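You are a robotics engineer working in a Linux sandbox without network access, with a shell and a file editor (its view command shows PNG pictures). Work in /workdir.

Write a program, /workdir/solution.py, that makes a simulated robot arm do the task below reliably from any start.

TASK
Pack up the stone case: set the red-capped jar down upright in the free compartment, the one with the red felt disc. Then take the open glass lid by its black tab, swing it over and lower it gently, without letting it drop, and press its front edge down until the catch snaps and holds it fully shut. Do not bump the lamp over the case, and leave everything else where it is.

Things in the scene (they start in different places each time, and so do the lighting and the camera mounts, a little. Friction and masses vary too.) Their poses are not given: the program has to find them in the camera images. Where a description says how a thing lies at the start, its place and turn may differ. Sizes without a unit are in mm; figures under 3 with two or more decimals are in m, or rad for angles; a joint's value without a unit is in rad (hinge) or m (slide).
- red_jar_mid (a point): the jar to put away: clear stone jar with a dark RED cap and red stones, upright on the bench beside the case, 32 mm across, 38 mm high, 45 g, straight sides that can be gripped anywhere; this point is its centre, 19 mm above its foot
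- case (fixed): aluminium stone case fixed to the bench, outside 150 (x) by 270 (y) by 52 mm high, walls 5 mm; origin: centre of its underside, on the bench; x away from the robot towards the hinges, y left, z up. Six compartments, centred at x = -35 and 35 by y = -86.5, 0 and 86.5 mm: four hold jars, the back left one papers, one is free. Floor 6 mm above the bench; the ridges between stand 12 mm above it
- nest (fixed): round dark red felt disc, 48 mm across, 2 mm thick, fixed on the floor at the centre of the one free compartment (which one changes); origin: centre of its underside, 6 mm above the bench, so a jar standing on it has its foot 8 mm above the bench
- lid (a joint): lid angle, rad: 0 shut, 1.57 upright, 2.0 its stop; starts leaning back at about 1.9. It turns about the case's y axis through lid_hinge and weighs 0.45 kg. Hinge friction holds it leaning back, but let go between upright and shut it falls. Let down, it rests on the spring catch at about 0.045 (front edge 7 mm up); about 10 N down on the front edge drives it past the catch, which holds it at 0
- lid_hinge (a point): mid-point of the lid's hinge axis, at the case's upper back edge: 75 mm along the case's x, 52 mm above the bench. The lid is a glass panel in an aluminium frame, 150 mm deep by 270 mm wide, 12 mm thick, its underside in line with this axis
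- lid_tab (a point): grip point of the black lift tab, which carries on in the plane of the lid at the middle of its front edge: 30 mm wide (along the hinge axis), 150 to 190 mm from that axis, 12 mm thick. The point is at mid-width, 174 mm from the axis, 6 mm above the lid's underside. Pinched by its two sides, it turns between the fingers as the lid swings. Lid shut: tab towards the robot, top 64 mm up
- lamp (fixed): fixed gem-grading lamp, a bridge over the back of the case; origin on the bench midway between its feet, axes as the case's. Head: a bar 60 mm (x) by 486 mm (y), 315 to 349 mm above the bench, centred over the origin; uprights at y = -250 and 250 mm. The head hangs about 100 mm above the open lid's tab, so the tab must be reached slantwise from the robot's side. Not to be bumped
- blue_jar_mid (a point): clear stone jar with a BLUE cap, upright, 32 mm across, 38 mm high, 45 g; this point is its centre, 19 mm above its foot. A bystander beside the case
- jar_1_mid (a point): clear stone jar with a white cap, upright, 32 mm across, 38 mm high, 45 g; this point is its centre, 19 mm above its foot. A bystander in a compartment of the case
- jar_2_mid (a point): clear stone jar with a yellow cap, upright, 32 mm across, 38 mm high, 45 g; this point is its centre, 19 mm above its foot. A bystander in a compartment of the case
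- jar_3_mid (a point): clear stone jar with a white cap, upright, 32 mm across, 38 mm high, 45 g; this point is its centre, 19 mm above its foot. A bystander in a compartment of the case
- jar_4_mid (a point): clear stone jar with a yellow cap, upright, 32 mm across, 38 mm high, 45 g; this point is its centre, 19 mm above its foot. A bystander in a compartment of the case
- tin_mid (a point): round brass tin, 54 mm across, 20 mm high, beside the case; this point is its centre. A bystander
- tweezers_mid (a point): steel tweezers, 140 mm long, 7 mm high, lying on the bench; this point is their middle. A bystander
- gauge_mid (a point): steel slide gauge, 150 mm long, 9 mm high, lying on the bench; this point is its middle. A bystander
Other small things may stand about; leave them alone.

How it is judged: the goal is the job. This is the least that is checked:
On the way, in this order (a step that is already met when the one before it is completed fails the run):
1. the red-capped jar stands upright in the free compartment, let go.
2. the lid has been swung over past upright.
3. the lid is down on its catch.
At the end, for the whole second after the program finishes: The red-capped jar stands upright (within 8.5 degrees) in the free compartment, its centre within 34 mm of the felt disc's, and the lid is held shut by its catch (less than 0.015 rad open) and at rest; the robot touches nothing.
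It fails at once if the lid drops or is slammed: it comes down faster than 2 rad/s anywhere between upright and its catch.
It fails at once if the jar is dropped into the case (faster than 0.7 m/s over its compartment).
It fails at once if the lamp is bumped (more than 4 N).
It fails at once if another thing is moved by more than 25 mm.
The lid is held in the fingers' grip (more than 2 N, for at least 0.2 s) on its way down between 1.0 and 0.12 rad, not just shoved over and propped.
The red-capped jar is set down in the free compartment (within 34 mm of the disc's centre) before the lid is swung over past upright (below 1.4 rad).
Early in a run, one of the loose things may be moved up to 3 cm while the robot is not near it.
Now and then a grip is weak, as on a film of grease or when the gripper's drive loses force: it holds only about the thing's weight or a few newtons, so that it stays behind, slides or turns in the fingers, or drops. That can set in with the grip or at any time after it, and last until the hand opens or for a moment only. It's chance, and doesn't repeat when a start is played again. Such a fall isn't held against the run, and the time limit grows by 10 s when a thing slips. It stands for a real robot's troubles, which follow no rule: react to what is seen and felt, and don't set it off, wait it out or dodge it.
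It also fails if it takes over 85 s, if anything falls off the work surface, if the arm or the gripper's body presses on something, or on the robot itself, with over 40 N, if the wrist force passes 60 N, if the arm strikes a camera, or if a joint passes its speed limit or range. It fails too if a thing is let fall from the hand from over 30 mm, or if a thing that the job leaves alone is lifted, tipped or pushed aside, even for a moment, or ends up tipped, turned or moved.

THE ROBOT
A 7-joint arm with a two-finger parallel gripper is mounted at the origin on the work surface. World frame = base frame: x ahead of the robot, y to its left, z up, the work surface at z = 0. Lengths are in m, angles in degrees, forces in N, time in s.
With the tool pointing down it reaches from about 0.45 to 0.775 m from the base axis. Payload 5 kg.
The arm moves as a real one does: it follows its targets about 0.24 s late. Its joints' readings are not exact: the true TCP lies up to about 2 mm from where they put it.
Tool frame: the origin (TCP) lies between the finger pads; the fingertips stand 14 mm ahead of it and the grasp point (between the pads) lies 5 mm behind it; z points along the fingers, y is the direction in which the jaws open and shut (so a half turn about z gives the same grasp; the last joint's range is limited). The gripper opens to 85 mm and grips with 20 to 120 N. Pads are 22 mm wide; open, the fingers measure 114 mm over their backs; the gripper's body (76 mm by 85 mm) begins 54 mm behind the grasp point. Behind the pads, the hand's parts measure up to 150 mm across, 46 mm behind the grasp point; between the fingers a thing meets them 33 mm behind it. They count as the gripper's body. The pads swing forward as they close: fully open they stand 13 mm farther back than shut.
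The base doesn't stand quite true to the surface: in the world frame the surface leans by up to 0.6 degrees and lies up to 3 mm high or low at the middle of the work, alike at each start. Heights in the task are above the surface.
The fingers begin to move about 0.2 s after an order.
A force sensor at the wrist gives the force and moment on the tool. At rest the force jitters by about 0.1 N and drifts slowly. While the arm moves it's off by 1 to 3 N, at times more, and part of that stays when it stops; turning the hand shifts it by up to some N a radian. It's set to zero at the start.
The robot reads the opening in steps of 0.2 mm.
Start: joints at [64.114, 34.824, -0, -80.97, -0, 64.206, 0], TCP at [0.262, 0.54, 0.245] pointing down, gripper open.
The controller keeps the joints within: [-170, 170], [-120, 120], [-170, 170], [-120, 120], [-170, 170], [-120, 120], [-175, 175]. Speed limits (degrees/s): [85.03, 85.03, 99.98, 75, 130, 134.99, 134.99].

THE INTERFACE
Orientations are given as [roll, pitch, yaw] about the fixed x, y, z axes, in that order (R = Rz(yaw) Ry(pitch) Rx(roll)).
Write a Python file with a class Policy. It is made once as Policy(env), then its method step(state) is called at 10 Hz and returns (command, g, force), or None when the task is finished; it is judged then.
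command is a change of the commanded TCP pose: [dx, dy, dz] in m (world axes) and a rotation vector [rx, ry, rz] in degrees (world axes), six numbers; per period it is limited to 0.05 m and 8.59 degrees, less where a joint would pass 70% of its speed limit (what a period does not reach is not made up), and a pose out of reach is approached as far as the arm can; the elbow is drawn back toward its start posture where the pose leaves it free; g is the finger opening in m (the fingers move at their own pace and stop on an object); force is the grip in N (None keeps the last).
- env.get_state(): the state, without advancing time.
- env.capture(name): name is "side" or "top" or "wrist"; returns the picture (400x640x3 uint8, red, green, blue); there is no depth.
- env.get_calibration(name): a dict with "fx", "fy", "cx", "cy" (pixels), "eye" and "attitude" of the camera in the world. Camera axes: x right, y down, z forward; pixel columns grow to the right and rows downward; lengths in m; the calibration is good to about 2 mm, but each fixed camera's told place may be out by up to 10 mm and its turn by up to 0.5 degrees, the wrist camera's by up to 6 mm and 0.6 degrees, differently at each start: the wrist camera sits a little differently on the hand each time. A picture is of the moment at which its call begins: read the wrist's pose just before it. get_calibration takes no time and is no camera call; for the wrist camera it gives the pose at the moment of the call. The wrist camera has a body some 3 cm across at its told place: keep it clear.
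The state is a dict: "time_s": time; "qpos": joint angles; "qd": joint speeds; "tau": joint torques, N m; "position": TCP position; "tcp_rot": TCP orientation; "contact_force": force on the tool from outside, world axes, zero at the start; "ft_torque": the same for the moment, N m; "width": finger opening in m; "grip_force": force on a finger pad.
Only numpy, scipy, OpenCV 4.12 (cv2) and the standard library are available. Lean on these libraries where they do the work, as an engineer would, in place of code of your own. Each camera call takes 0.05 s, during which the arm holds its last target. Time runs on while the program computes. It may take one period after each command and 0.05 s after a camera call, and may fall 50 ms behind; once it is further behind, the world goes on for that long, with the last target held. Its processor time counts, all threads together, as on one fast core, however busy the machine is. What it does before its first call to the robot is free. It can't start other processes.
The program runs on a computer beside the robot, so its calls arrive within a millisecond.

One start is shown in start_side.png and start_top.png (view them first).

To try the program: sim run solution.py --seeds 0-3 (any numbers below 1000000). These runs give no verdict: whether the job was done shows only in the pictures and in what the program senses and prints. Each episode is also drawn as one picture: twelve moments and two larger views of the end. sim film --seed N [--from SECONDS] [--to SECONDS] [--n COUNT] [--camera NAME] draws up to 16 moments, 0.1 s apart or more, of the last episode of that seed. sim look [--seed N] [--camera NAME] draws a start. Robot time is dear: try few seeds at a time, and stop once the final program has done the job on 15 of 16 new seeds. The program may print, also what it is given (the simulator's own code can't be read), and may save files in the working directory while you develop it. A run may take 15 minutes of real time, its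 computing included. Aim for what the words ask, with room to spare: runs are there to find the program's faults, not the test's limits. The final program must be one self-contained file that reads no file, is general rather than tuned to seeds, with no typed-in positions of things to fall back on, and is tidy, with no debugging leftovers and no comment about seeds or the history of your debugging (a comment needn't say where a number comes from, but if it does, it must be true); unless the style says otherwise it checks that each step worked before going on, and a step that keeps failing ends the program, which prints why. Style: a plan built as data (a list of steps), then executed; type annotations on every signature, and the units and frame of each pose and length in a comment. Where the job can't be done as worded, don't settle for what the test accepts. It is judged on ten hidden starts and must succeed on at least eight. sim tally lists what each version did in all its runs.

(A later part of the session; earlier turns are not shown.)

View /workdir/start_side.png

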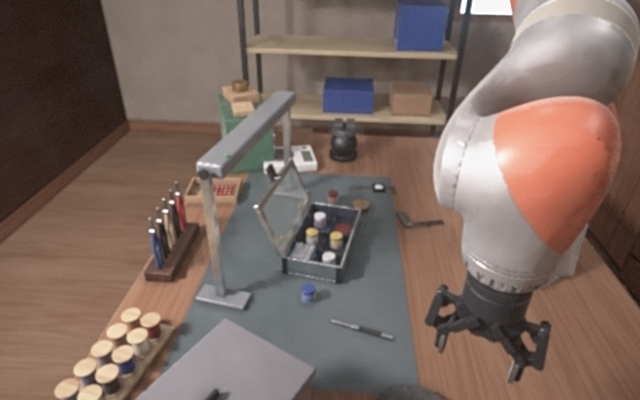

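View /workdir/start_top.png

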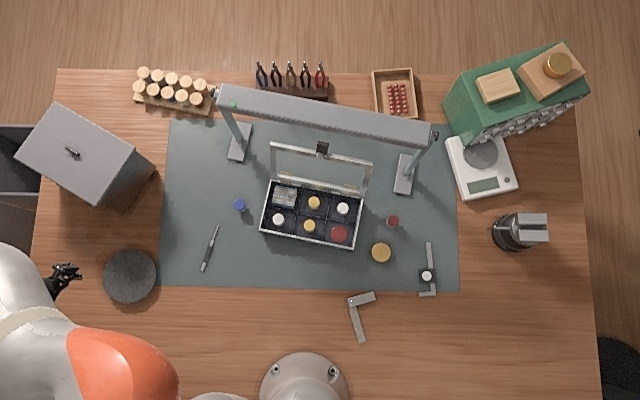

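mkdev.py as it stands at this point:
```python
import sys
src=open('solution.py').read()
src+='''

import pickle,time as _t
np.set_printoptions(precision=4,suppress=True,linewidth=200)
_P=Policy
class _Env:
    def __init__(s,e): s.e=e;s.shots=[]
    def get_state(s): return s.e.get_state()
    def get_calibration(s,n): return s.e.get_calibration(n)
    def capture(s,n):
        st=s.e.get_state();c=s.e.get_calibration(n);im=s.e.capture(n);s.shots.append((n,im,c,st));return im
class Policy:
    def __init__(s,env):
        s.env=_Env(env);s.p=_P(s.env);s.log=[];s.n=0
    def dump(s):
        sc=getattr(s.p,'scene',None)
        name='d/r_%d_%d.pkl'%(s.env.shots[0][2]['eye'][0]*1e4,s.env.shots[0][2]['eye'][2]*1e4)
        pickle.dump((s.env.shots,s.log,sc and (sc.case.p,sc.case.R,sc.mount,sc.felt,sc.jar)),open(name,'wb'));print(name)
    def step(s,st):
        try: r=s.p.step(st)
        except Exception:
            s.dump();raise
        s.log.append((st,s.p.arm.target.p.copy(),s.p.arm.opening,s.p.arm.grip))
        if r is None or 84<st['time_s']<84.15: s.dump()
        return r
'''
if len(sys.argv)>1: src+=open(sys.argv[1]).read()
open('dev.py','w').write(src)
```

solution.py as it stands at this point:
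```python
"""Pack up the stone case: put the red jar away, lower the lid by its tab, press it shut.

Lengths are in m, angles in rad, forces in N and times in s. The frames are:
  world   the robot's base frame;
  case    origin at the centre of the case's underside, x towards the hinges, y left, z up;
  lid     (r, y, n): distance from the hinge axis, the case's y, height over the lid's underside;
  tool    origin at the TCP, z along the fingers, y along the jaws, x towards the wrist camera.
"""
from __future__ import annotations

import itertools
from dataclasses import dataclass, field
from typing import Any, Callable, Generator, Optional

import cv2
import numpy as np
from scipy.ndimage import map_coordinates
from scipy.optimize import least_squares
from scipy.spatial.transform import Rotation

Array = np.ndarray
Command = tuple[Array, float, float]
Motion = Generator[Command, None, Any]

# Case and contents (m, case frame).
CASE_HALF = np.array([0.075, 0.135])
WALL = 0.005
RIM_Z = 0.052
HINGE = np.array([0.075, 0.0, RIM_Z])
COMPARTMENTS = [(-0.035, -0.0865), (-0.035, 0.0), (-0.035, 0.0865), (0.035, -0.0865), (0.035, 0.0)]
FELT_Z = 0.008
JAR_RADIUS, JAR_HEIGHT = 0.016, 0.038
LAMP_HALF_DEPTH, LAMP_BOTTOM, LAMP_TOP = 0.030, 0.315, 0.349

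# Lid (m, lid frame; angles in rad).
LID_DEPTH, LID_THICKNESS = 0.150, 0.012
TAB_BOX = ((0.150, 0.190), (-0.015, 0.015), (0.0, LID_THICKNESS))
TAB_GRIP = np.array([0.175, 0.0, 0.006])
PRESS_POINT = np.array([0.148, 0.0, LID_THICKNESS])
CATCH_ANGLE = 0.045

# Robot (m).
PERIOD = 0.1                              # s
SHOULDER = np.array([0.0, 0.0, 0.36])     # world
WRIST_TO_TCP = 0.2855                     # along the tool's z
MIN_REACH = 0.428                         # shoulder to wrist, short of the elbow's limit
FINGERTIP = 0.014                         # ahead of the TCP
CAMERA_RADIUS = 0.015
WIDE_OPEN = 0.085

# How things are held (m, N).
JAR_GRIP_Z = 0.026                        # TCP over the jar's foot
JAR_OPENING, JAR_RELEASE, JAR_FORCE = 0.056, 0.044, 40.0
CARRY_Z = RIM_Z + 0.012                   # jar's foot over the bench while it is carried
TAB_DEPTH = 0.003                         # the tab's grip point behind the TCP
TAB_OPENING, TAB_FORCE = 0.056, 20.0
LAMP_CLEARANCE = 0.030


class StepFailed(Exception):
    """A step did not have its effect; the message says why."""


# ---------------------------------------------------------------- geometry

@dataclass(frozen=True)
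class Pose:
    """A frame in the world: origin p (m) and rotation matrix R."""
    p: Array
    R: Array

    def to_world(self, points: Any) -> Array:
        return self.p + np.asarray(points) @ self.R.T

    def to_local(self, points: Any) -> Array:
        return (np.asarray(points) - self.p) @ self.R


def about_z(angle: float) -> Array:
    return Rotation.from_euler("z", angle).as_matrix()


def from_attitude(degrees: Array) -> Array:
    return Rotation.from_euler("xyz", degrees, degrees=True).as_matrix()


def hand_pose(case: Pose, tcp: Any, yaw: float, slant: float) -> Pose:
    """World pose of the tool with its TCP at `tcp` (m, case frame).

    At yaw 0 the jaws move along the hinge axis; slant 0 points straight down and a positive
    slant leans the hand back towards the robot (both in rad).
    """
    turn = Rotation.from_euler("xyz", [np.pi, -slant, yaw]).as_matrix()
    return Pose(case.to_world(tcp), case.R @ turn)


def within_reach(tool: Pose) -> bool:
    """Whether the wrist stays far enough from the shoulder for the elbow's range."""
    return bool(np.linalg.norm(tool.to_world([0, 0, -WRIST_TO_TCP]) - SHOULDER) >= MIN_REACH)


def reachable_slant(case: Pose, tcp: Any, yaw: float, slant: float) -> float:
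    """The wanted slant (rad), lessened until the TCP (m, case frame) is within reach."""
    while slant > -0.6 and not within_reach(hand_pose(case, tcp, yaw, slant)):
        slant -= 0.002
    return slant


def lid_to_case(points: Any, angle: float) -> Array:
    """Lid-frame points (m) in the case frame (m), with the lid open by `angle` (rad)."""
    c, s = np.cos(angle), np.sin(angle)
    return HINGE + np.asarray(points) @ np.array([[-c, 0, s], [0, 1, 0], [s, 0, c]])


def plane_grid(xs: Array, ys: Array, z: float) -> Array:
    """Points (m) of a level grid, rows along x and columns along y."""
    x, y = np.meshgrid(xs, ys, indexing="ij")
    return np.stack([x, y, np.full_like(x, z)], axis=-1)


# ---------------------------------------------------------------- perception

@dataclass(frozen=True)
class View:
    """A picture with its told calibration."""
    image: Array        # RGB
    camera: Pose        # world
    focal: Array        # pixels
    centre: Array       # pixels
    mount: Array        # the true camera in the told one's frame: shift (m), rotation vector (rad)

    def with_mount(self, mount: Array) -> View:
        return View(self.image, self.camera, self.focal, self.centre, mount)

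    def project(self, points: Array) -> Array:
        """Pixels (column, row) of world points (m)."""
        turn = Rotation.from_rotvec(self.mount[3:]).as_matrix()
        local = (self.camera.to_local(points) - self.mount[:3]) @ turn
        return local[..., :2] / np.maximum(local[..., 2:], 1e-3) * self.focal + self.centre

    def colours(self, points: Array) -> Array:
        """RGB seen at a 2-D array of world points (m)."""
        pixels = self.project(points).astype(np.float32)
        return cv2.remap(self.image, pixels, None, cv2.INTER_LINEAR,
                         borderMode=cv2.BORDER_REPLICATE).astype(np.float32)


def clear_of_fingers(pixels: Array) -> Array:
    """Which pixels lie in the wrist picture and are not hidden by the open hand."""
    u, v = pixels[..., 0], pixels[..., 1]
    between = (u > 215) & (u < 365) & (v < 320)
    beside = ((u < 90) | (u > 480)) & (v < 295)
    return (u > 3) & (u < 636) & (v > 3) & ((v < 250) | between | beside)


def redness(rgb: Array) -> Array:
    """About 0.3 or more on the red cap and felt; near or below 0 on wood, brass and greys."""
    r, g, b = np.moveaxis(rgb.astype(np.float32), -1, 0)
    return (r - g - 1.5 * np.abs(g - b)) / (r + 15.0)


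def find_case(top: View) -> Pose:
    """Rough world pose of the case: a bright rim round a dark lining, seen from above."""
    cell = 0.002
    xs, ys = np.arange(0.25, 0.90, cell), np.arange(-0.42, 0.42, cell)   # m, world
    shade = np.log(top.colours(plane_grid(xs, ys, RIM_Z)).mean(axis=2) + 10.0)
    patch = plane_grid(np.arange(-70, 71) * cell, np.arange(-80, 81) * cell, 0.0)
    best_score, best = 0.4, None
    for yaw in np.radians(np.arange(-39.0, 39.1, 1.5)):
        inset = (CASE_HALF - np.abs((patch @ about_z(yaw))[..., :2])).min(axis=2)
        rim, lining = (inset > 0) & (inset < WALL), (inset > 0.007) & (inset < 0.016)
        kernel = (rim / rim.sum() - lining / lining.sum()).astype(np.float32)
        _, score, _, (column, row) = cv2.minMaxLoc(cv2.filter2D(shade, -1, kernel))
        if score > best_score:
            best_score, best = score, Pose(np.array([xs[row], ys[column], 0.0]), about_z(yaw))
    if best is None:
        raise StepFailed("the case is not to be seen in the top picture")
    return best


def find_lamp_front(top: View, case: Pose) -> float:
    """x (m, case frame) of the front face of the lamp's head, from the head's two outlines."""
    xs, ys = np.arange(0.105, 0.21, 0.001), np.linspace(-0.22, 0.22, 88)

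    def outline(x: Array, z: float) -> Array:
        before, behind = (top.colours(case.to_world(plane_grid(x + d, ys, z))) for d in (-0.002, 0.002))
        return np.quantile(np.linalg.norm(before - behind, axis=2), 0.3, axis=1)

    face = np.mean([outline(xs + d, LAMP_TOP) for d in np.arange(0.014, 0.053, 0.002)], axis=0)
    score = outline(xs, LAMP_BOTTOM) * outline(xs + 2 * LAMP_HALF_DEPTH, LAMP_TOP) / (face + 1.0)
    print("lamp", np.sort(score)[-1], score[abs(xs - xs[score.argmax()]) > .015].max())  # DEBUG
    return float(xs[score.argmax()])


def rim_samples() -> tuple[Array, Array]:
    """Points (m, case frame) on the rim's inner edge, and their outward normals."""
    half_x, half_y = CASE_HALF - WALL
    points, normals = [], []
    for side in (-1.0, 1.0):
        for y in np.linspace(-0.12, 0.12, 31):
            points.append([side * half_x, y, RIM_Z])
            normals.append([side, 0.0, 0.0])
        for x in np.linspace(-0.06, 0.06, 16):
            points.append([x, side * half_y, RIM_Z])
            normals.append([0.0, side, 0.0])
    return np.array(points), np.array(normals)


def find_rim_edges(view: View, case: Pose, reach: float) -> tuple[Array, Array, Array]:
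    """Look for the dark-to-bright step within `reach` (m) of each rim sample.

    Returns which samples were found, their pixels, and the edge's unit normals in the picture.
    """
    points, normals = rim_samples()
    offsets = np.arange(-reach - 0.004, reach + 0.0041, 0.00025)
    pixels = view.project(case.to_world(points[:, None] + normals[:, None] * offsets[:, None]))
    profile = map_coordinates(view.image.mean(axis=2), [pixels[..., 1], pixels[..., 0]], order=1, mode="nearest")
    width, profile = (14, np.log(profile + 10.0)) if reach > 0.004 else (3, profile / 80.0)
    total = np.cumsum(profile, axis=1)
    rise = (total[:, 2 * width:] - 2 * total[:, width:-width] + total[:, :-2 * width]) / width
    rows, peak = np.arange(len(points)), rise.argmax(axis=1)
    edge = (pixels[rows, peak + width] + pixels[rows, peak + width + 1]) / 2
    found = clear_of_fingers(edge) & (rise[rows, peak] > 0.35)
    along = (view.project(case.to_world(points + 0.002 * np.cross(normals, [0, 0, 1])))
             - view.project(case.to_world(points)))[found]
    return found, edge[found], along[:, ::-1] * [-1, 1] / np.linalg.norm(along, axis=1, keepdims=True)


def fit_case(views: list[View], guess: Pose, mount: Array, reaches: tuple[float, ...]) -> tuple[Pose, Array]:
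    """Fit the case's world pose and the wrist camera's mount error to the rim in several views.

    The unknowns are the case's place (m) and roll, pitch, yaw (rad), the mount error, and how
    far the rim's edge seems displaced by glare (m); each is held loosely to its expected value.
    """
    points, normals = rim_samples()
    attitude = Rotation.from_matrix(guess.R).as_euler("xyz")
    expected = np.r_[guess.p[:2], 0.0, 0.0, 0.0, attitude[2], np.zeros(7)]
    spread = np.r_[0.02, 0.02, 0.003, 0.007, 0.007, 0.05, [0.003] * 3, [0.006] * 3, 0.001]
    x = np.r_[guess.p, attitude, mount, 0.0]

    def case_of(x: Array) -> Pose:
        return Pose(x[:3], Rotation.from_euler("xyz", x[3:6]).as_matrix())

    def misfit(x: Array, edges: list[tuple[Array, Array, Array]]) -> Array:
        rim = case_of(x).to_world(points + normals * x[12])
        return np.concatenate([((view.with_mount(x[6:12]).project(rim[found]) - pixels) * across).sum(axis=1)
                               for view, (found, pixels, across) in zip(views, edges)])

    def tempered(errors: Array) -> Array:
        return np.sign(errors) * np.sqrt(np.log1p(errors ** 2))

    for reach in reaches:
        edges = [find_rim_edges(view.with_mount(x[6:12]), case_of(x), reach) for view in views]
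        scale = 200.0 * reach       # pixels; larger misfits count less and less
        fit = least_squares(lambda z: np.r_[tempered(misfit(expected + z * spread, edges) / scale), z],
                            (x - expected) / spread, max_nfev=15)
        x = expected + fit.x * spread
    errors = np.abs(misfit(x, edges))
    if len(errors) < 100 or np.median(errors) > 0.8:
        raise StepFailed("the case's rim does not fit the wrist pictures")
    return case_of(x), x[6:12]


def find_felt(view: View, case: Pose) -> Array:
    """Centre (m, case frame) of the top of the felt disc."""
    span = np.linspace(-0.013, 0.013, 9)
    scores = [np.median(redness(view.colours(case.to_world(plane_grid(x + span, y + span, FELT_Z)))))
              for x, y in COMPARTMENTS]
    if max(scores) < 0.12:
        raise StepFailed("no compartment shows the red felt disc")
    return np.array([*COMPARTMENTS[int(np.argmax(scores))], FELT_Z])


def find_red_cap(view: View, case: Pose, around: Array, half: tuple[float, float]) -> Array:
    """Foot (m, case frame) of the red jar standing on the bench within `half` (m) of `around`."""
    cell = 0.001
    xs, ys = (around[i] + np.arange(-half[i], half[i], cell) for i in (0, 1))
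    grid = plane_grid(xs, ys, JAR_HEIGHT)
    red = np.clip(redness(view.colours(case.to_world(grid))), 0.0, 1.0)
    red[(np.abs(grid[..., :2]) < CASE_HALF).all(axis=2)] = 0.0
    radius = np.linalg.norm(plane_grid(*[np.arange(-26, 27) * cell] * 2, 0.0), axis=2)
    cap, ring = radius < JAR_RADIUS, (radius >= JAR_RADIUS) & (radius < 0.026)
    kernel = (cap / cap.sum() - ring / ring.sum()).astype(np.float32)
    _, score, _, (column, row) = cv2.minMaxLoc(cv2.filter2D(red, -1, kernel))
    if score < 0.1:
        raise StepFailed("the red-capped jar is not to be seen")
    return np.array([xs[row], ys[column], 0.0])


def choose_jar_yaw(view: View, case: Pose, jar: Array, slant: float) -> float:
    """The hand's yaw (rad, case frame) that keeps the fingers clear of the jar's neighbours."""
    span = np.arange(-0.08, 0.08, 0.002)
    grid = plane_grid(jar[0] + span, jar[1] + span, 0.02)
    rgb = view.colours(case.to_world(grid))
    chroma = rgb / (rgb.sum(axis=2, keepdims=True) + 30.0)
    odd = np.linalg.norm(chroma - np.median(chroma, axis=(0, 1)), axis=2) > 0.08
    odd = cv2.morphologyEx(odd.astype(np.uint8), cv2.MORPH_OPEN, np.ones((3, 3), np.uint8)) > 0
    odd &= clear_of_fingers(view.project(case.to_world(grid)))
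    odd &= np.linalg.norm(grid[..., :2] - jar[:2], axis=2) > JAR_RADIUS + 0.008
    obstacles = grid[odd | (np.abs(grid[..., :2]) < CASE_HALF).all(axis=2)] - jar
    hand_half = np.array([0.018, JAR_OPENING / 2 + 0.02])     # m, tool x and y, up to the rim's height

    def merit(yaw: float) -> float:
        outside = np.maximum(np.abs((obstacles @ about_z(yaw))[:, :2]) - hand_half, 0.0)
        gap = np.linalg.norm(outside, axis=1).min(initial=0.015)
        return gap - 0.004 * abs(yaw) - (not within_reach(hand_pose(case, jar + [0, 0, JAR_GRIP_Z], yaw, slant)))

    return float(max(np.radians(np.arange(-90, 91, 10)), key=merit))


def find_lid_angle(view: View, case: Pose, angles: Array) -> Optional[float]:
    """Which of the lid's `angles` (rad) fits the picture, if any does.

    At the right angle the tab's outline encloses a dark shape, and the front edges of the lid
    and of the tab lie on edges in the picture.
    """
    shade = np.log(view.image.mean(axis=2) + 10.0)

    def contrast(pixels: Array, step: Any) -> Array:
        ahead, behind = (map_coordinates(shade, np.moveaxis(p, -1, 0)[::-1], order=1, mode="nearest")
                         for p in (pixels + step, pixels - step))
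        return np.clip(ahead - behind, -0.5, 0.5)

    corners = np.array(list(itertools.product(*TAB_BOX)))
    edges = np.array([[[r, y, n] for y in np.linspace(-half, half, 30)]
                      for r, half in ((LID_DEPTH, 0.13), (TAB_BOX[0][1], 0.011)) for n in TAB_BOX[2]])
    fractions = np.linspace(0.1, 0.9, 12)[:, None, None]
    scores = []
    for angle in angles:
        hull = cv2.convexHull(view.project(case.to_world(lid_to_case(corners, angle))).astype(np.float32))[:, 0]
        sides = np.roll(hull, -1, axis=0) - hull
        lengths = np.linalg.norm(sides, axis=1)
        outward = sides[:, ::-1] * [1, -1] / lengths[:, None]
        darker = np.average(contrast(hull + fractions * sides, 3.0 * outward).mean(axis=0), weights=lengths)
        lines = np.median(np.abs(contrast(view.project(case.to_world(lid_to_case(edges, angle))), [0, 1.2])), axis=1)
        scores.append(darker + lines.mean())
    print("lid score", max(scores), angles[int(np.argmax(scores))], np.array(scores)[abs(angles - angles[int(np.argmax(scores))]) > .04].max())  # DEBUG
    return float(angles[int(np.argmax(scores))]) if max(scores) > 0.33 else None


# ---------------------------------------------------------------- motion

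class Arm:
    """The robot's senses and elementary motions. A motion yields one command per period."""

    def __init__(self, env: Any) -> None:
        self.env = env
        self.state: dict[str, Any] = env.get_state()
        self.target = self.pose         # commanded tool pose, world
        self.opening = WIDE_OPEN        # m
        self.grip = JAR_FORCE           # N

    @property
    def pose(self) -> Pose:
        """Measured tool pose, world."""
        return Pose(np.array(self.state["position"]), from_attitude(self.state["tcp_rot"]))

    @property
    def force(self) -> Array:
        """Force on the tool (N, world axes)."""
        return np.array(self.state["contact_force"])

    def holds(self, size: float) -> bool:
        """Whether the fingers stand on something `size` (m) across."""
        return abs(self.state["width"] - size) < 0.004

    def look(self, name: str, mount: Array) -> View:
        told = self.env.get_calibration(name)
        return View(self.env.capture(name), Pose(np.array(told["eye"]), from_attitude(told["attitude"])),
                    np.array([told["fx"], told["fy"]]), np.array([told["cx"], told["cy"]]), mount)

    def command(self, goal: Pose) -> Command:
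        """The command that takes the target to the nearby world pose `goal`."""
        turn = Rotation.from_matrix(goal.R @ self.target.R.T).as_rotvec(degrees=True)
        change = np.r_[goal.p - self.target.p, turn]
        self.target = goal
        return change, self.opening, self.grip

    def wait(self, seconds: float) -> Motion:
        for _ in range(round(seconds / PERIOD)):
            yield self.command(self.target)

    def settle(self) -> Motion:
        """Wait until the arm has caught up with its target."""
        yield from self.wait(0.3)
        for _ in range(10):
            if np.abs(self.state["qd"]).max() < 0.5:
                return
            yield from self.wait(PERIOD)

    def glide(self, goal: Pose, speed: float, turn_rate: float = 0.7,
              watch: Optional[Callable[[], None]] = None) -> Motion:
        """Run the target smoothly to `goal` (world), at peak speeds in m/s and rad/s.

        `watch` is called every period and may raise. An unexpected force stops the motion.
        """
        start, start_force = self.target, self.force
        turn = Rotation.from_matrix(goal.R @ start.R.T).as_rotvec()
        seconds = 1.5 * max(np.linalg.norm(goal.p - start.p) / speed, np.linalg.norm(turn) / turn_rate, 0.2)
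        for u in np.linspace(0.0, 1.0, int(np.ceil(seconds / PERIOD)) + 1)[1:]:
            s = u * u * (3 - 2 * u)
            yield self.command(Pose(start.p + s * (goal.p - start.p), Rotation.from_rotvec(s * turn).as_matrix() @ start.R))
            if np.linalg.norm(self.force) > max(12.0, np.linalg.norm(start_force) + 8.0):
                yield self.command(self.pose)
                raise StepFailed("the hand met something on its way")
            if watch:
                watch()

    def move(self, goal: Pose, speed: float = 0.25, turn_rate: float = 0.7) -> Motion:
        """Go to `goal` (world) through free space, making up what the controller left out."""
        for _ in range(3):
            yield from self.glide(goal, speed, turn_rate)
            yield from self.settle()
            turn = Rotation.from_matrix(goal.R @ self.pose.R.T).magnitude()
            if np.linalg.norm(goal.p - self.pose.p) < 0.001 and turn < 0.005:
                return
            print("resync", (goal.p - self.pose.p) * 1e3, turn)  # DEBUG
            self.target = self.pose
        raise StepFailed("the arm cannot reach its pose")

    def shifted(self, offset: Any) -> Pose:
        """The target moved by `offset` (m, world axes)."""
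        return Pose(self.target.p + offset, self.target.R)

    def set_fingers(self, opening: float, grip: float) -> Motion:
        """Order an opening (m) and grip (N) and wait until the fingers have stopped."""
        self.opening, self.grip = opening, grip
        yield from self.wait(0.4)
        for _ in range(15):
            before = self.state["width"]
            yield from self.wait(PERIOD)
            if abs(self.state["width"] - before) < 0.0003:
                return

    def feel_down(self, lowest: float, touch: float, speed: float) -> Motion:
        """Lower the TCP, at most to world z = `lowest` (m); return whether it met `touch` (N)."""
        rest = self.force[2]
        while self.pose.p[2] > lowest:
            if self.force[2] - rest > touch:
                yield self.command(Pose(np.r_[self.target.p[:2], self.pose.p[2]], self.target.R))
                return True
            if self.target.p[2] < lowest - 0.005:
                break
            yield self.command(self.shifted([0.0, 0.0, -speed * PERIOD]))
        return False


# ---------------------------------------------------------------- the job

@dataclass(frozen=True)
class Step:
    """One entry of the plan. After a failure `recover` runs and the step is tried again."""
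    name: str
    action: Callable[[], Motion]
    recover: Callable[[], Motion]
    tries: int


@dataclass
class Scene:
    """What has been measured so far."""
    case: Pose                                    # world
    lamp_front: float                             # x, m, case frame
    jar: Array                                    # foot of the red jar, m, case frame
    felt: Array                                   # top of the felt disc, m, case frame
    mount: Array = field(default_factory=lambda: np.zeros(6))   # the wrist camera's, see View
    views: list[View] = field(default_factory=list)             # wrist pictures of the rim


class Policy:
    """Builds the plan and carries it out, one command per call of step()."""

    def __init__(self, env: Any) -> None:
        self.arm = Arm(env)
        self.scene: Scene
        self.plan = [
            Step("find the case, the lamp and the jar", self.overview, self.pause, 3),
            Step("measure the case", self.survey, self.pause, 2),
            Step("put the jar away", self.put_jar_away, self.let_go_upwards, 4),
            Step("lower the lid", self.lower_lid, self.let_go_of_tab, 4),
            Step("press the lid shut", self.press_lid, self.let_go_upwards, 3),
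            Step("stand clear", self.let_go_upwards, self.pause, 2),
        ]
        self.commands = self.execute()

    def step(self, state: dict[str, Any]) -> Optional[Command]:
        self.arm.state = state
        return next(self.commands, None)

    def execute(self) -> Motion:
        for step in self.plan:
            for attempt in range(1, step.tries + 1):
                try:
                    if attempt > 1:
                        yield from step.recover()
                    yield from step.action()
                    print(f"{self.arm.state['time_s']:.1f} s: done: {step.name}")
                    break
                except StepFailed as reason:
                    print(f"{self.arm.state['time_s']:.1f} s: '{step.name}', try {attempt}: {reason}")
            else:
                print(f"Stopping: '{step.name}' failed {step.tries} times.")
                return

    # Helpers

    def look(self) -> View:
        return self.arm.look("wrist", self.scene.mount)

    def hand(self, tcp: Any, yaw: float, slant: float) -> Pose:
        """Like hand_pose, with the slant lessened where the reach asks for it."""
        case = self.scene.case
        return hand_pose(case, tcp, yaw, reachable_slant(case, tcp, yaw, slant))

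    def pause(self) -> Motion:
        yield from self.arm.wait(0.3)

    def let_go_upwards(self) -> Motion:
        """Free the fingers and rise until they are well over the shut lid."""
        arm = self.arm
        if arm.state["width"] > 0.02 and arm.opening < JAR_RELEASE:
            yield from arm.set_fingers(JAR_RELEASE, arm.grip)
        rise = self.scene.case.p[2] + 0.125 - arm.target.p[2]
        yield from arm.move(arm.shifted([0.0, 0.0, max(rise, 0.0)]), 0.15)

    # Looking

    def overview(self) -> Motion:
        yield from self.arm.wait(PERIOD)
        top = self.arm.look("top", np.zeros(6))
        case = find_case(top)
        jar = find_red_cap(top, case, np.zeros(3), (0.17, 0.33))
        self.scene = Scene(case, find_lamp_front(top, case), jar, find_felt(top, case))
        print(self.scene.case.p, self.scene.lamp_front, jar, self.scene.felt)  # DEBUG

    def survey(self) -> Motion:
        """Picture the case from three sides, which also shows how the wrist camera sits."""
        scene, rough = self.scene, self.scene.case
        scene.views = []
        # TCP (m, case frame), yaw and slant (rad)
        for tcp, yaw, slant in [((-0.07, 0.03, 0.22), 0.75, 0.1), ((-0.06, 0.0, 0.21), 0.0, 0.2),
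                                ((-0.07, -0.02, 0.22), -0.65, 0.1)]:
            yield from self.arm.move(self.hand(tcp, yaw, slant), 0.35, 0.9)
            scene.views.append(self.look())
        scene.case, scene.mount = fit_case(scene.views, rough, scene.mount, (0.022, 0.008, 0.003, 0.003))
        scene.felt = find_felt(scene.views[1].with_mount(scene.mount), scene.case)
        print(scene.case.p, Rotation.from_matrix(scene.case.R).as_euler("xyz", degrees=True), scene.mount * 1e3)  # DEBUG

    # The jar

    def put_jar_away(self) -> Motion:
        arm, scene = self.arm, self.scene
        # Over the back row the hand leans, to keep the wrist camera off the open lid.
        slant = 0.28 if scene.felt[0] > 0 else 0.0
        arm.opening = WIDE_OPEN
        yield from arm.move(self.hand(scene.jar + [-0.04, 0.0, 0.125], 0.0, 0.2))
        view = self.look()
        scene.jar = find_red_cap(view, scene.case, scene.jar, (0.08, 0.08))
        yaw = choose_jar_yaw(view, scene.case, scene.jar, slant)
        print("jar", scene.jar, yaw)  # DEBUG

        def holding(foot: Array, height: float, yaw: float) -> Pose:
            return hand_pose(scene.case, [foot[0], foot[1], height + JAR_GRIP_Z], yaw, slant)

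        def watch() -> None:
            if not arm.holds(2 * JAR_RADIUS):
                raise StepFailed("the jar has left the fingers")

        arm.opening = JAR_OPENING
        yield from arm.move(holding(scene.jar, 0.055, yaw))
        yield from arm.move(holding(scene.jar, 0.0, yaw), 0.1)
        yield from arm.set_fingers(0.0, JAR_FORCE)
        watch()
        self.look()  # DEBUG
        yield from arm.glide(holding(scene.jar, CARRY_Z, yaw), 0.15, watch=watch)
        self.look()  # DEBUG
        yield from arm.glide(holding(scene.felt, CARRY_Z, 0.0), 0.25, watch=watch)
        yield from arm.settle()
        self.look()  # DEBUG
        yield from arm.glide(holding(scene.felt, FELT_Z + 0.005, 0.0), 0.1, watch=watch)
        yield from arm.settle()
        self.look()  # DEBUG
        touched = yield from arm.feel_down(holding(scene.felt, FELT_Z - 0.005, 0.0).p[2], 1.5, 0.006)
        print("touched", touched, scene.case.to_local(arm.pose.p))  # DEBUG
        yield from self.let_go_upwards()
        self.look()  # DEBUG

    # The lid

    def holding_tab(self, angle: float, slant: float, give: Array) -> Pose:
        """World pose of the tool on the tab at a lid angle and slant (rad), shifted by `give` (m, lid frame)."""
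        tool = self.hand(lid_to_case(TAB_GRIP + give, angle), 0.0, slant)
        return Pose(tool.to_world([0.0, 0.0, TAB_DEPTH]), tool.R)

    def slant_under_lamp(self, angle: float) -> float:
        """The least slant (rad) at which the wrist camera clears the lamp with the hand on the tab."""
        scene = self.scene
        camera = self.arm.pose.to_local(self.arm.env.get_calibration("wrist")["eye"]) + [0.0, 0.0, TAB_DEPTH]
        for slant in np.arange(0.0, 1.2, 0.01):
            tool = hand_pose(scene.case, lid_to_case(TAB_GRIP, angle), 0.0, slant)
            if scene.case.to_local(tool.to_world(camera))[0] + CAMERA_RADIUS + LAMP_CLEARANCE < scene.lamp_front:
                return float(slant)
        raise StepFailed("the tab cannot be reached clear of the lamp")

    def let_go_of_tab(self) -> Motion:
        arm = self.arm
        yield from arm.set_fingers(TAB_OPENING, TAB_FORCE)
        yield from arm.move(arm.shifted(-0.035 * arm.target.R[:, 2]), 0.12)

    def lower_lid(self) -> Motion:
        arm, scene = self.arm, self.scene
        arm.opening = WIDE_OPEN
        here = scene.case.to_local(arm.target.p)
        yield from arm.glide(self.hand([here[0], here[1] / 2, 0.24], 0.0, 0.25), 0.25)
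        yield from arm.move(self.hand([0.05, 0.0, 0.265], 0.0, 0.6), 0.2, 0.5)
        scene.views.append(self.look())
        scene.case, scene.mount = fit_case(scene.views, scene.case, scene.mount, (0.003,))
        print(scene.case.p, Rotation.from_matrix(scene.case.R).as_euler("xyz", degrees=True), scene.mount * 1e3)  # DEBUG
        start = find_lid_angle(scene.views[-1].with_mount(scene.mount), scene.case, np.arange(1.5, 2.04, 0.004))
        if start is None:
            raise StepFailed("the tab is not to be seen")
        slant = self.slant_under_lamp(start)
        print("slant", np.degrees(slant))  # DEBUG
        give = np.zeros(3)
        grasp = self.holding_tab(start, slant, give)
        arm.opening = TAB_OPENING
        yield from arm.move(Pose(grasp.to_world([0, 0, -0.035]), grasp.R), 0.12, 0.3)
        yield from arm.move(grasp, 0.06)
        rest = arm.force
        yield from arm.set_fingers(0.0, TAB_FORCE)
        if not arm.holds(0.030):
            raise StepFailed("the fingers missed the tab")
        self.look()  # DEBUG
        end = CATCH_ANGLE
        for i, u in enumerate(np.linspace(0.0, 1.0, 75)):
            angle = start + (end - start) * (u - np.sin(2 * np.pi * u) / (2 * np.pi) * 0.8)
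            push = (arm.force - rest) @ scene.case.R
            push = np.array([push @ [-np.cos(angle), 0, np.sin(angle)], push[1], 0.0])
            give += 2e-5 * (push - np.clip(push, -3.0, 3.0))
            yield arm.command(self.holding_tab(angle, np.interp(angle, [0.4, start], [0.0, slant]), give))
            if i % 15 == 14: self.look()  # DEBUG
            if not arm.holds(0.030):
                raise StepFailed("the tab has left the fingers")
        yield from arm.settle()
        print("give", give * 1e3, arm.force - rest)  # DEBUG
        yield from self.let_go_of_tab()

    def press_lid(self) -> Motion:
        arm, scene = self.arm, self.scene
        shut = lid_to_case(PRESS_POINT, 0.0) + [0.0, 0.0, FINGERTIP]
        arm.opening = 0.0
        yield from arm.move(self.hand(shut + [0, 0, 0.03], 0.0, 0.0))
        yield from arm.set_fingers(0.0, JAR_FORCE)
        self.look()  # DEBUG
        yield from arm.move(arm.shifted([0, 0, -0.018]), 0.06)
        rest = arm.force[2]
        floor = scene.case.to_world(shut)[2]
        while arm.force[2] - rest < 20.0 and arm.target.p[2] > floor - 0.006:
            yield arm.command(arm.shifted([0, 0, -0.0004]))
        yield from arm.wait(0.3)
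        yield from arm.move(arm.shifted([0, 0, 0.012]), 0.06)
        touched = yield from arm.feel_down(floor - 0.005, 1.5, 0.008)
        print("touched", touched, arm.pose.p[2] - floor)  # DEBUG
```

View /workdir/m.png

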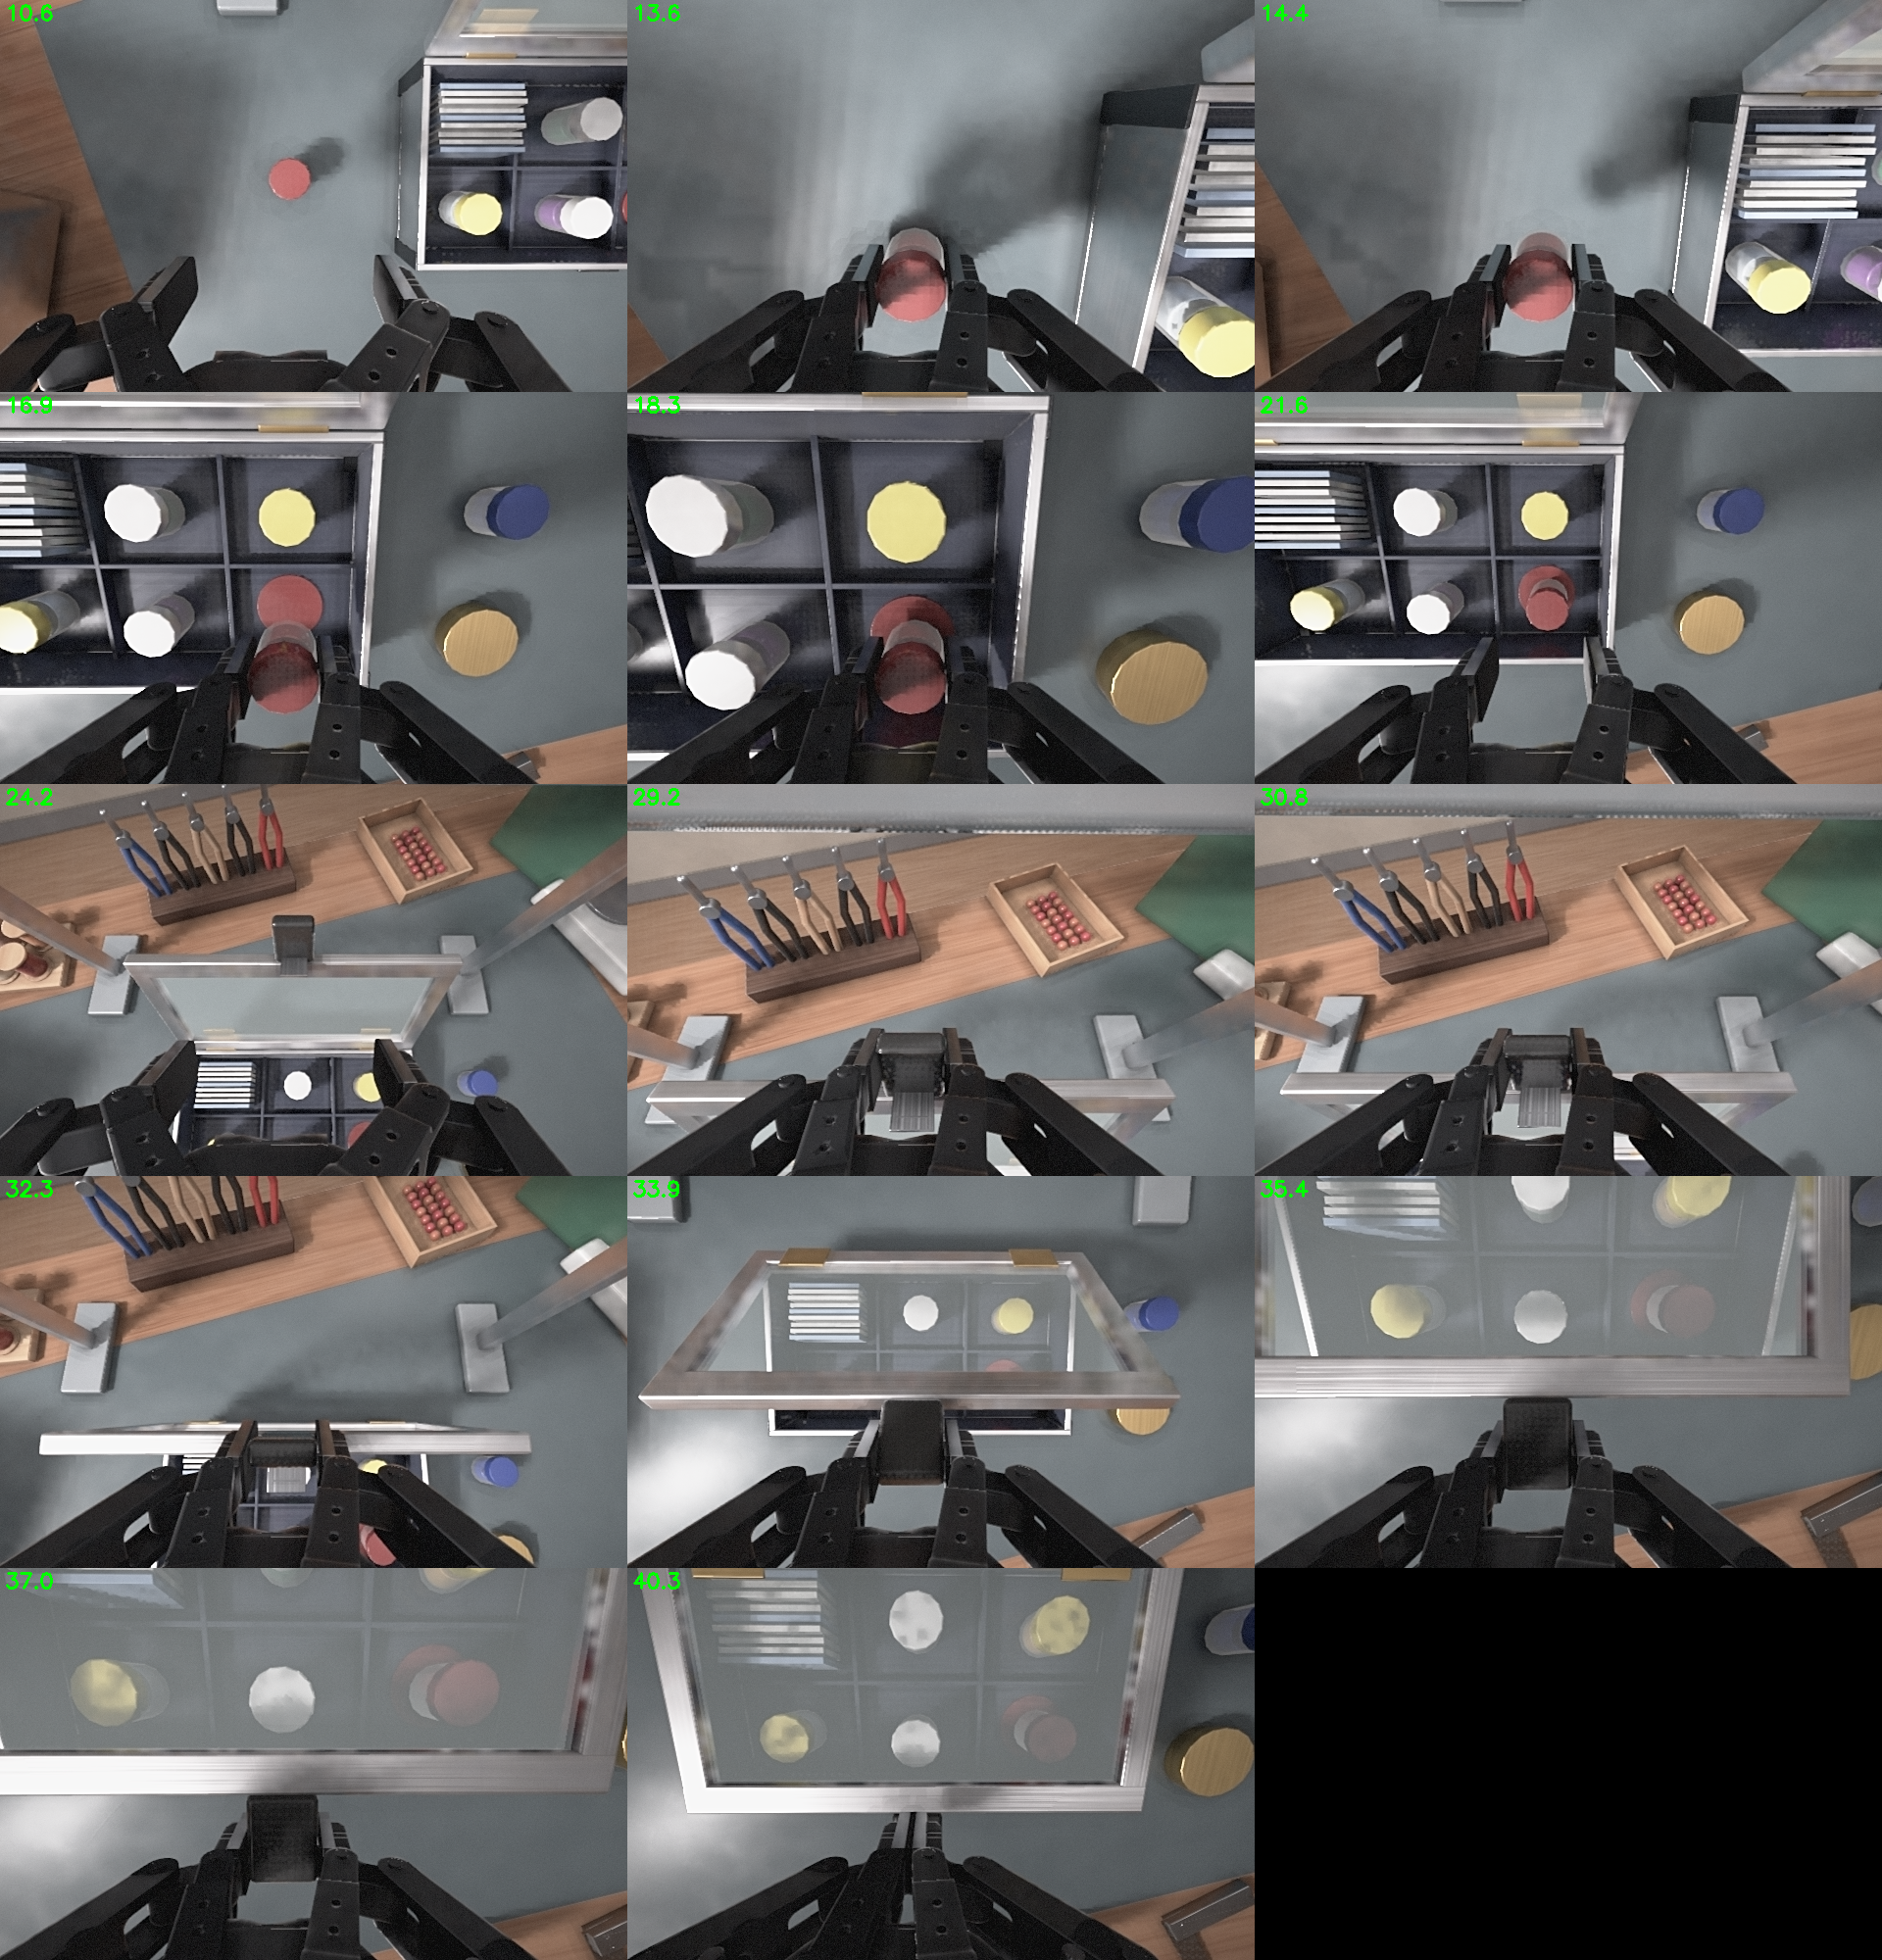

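```bash
cd /workdir; python3 - <<'E'
s=open('solution.py').read()
def rep(a,b,new):
    global s
    i=s.index(a);j=s.index(b,i) if b else len(s);s=s[:i]+new+s[j:]
rep("    def feel_down","# ---------------------------------------------------------------- the job",'''    def feel_down(self, lowest: float, touch: float, speed: float) -> Motion:
        """Lower the TCP at `speed` (m/s), at most to world z = `lowest` (m).

        Returns the z (m) at which the upward force had grown by `touch` (N), or None.
        """
        rest = self.force[2]
        while self.force[2] - rest < touch:
            if self.target.p[2] < lowest:
                return None
            yield self.command(self.shifted([0.0, 0.0, -speed * PERIOD]))
        height = self.pose.p[2]
        yield self.command(Pose(np.r_[self.target.p[:2], height + 0.0003], self.target.R))
        return height


''')
rep("def choose_jar_yaw","def choose_jar_yaw",'''def cap_drop(view: View, top: Array, near: Array) -> float:
    """How far (m) the red cap seems to lie under `top` (m, world), judged by its edge towards `near`.

    `near` is a level unit vector (world) pointing away from the camera. Infinite if no cap is seen.
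    """
    drops = np.arange(-0.012, 0.040, 0.00025)
    edge = np.array([top + JAR_RADIUS * about_z(a) @ near for a in np.linspace(-0.35, 0.35, 9)])
    red = np.median(redness(view.colours(edge - drops[:, None, None] * [0.0, 0.0, 1.0])), axis=1) > 0.13
    runs = np.flatnonzero(np.convolve(red, np.ones(12), "valid") == 12)
    return float(drops[runs[0]]) if len(runs) else np.inf


''')
rep("        def watch() -> None:","    # The lid",'''        def slide() -> float:
            tool = arm.pose
            return cap_drop(self.look(), tool.p + [0, 0, JAR_HEIGHT - JAR_GRIP_Z], np.cross([0, 0, -1], tool.R[:, 1]))

        def watch() -> None:
            slides.append(round((slide() - seated) * 1e3, 1))  # DEBUG
            if not arm.holds(2 * JAR_RADIUS):
                print(slides)  # DEBUG
                raise StepFailed("the jar has left the fingers")

        slides = []  # DEBUG
        arm.opening = JAR_OPENING
        yield from arm.move(holding(scene.jar, 0.055, yaw))
        yield from arm.move(holding(scene.jar, 0.0, yaw), 0.1)
        yield from arm.set_fingers(0.0, JAR_FORCE)
        seated = slide()
        watch()
        yield from arm.glide(holding(scene.jar, CARRY_Z, yaw), 0.15, watch=watch)
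        yield from arm.glide(holding(scene.felt, CARRY_Z, 0.0), 0.35, watch=watch)
        yield from arm.settle()
        yield from arm.glide(holding(scene.felt, FELT_Z + 0.004, 0.0), 0.12, watch=watch)
        yield from arm.settle()
        touched = yield from arm.feel_down(holding(scene.felt, FELT_Z - 0.005, 0.0).p[2], 1.5, 0.003)
        yield from arm.set_fingers(JAR_RELEASE, JAR_FORCE)
        print("touched", touched, scene.case.to_local(arm.pose.p), seated, slide(), slides)  # DEBUG
        yield from self.let_go_upwards()
        self.look()  # DEBUG

''')
rep("        rest = arm.force\n        yield from arm.set_fingers(0.0, TAB","        yield from arm.settle()\n        print(\"give\"",'''        rest = arm.force

        def follow(angle: float, gain: Array) -> Command:
            """Hold the tab at `angle` (rad), yielding to forces along the lid and the hinge at `gain` (m/N)."""
            push = (arm.force - rest) @ scene.case.R
            push = np.array([push @ [-np.cos(angle), 0.0, np.sin(angle)], push[1], 0.0])
            give[:] = np.clip(give + gain * (push - np.clip(push, -2.5, 2.5)), -0.007, 0.007)
            return arm.command(self.holding_tab(angle, np.interp(angle, [0.4, start], [0.0, slant]), give))

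        arm.grip = TAB_FORCE
        for opening in [*np.linspace(0.042, 0.026, 12), *[0.0] * 5]:
            arm.opening = opening
            yield follow(start, np.array([1e-5, 3e-5, 0.0]))
        if not arm.holds(0.030):
            raise StepFailed("the fingers missed the tab")
        self.look()  # DEBUG
        for i, u in enumerate(np.linspace(0.0, 1.0, 65)):
            angle = start + (CATCH_ANGLE - start) * (u - 0.8 * np.sin(2 * np.pi * u) / (2 * np.pi))
            yield follow(angle, np.array([2e-5, 2e-5, 0.0]))
            if i % 4 == 3: self.look()  # DEBUG
            if not arm.holds(0.030):
                raise StepFailed("the tab has left the fingers")
''')
rep("    def press_lid",None,'''    def press_lid(self) -> Motion:
        """Press the lid's front edge through the catch with shut fingers, then feel that it stays down."""
        arm, scene = self.arm, self.scene
        tcp = lid_to_case(PRESS_POINT, 0.0) + [0.0, 0.0, FINGERTIP]
        shut = scene.case.to_world(tcp)[2]      # m, world z of the TCP on the shut lid
        arm.opening = 0.0
        yield from arm.move(self.hand(tcp + [0.0, 0.0, 0.03], 0.0, 0.0))
        yield from arm.set_fingers(0.0, JAR_FORCE)
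        yield from arm.move(arm.shifted([0.0, 0.0, -0.017]), 0.06)
        rest = arm.force[2]
        touch, peak, snapped = None, 0.0, False
        while arm.target.p[2] > shut - 0.005:
            height, force = arm.pose.p[2], arm.force[2] - rest
            if touch is None and force > 2.0:
                touch = height
            peak = max(peak, force)
            if force > 22.0 or (snapped and force > 4.0):
                break
            snapped = snapped or (peak > 5.0 and force < 2.0)
            # The arm is stiff: creep wherever the lid may already be down on the rim.
            room = arm.target.p[2] - (shut + 0.006 if touch is None or force > peak - 1.0 else touch - 0.0055)
            yield arm.command(arm.shifted([0.0, 0.0, -(0.0003 if room > 0 else 0.0001)]))
        bottom = arm.pose.p[2]
        yield arm.command(arm.shifted([0.0, 0.0, bottom + 0.0035 - arm.target.p[2]]))
        yield from arm.wait(0.8)
        print("press", touch and touch - shut, bottom - shut, peak, snapped, arm.force[2] - rest)  # DEBUG
        if touch is None or abs(bottom - shut) > 0.0055:
            raise StepFailed("the lid did not come down on the rim")
        if arm.force[2] - rest > 2.0:
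            raise StepFailed("the lid springs back: the catch does not hold")
''')
open('solution.py','w').write(s)
E
python3 mkdev.py; sim run dev.py --seeds 2-5
```

```text
seed 2: ran (52.98 s, 0.33 s of it while the program computed)
  peaks (forces smoothed over 0.04 s; joint_speed as a share of its limit): {'wrist_N': 14.81, 'joint_speed': 0.51}
  printed:
    lamp 153.65659 25.715391
    [ 0.538 -0.004  0.   ] 0.15200000000000002 [ 0.041 -0.222  0.   ] [-0.035  0.     0.008]
    0.1 s: done: find the case, the lamp and the jar
    [ 0.5275 -0.0064 -0.0046] [ 0.1889 -0.1433 -6.4568] [-1.5456 -3.1939 -2.5111  0.8845 -2.3911 -2.2336]
    8.5 s: done: measure the case
    jar [ 0.039 -0.22   0.   ] 0.0
    touched None [-0.035 -0.     0.029] -0.001499999999999991 -0.011 [0.3, 0.0, 0.0, -0.3, -0.5, 0.3, 0.8, 0.8, 0.8, 0.8, 0.8, -0.5, 0.0, -0.5, -0.5, -0.3, 0.3, 0.5, 0.5, 0.5, 0.5, 0.5, 0.3, -3.8, -7.0]
    25.1 s: done: put the jar away
    [ 0.5275 -0.0063 -0.0041] [ 0.1542 -0.0763 -6.4172] [-1.8297 -3.4096 -3.0243  0.0734 -1.6611 -2.609 ]
    lid score 0.7364967368842232 1.9000000000000004 0.4541359547666015
    slant 42.398876839680916
    give [ 4.1432 -0.5602  0.    ] [-3.9465  2.4818  1.5686]
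    42.2 s: done: lower the lid
    press 0.009242425035097271 0.0019867284970446486 14.299930071090866 True -0.17685636563999668
    50.7 s: done: press the lid shut
    51.7 s: done: stand clear
    d/r_2934_12887.pkl
seed 3: ran (47.75 s, 0.3 s of it while the program computed)
  peaks (forces smoothed over 0.04 s; joint_speed as a share of its limit): {'wrist_N': 22.54, 'joint_speed': 0.48}
  printed:
    lamp 34.325043 12.254301
    [0.476 0.044 0.   ] 0.14800000000000002 [-0.016  0.218  0.   ] [0.035 0.    0.008]
    0.1 s: done: find the case, the lamp and the jar
    [ 0.4734  0.0508 -0.0017] [ 0.203  -0.1679  0.6699] [-1.8175  0.2103 -1.9017 -0.1108  4.9246  1.1317]
    6.8 s: done: measure the case
    jar [-0.012  0.221  0.   ] 0.0
    touched 0.03261128457386399 [0.0348 0.001  0.0345] -0.001499999999999991 -0.001499999999999991 [0.0, 0.0, 0.3, 0.3, 0.3, 0.3, 0.0, 0.0, 0.3, 0.3, 0.3, 0.3, 0.5, 0.5, -0.8, -0.3, -0.8, -0.5, 0.5, 0.5, 0.5, 0.5, 0.8, 0.5, 0.0]
    resync [ 0.1833 -1.0179  0.1562] 2.608189083680255e-05
    21.6 s: done: put the jar away
    [ 0.4734  0.0511 -0.0056] [ 0.127  -0.1877  0.8565] [-2.6783 -0.4853  1.9982  0.8506  7.1538 -1.3685]
    lid score 0.5971306385422341 1.9520000000000004 0.43405230642628356
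    slant 47.555496995858334
    give [ 2.6828 -0.6022  0.    ] [-4.0226  2.8047  1.2246]
    37.9 s: done: lower the lid
    press 0.010904447647964291 0.004089941274094719 14.622658502924939 True -0.01681767962571476
    45.5 s: done: press the lid shut
    46.5 s: done: stand clear
    d/r_3060_12888.pkl
seed 4: ran (54.03 s, 0.48 s of it while the program computed)
  peaks (forces smoothed over 0.04 s; joint_speed as a share of its limit): {'wrist_N': 26.3, 'joint_speed': 0.46}
  printed:
    lamp 85.46387 27.993439
    [0.45  0.052 0.   ] 0.16200000000000003 [ 0.03  -0.205  0.   ] [ 0.035  -0.0865  0.008 ]
    0.1 s: done: find the case, the lamp and the jar
    [ 0.4556  0.0541 -0.0057] [0.1616 0.2141 3.2612] [-1.8551  1.5367 -5.5812 -0.5274  3.6688  1.0152]
    7.0 s: done: measure the case
    jar [ 0.028 -0.208  0.   ] 0.0
    touched 0.028241708852556842 [ 0.035  -0.0865  0.0346] 0.0005000000000000109 0.0010000000000000113 [0.0, 0.0, 0.3, 0.0, 0.3, 0.0, 0.0, -0.5, -0.3, -0.8, -0.8, -0.3, 0.5, 1.0, 1.0, 1.0, 1.0, 1.0, 0.8, 0.5, 0.8]
    21.0 s: done: put the jar away
    [ 0.4556  0.0535 -0.0072] [0.1599 0.1063 2.9214] [-1.0513  1.6393 -3.9441  0.9765  1.3362  6.5663]
    lid score 0.6648877328917144 1.9640000000000004 0.3912328594835637
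    slant 42.398876839680916
    give [ 1.5329 -0.5317  0.    ] [-3.1419  2.5913  1.7425]
    37.2 s: done: lower the lid
    press 0.012245392449922246 0.005592610840307058 15.161464561451819 True -0.21012985909612902
    43.9 s: 'press the lid shut', try 1: the lid did not come down on the rim
    press 0.005681283835378359 0.005144730818451848 24.89685978533554 False -0.26332307416372835
    51.7 s: done: press the lid shut
    52.7 s: done: stand clear
    d/r_2804_12804.pkl
seed 5: ran (48.04 s, 0.44 s of it while the program computed)
  peaks (forces smoothed over 0.04 s; joint_speed as a share of its limit): {'wrist_N': 20.86, 'joint_speed': 0.55}
  printed:
    lamp 74.72032 14.684925
    [0.496 0.102 0.   ] 0.14800000000000002 [ 0.032 -0.224  0.   ] [-0.035  -0.0865  0.008 ]
    0.1 s: done: find the case, the lamp and the jar
    [ 0.4959  0.1039 -0.0052] [  0.3379   0.0072 -19.0913] [-2.6622  4.005  -1.218  -3.5065  0.7828 -5.4528]
    6.8 s: done: measure the case
    jar [ 0.033 -0.225  0.   ] 0.0
    touched 0.028248884169434618 [-0.035  -0.0865  0.0342] 0.0005000000000000109 0.00025000000000001063 [0.0, 0.0, 0.0, 0.0, 0.0, 0.5, 0.8, 1.3, 1.3, 1.3, 0.8, -0.3, -0.3, 0.0, 0.3, 0.3, 0.3, 0.3, 0.0, -0.3, -0.3, -0.5]
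    21.6 s: done: put the jar away
    [ 0.496   0.104  -0.0055] [  0.3064  -0.0778 -19.0264] [-2.805   4.0908 -0.7723 -3.045   1.0557 -6.4128]
    lid score 0.7813243590430745 1.8880000000000003 0.47277809655671965
    slant 42.97183463481174
    give [ 2.1031 -0.6325  0.    ] [-2.2234  3.4527  1.3262]
    38.0 s: done: lower the lid
    press 0.01105510258055692 0.003819473398292278 14.36989425109643 True -0.10736217872577801
    45.7 s: done: press the lid shut
    46.7 s: done: stand clear
    d/r_2906_12694.pkl
seed 2 drawn, picture: /workdir/pics/film_11_2.png
seed 3 drawn, picture: /workdir/pics/film_11_3.png
seed 4 drawn, picture: /workdir/pics/film_11_4.png
seed 5 drawn, picture: /workdir/pics/film_11_5.png
4 run
```

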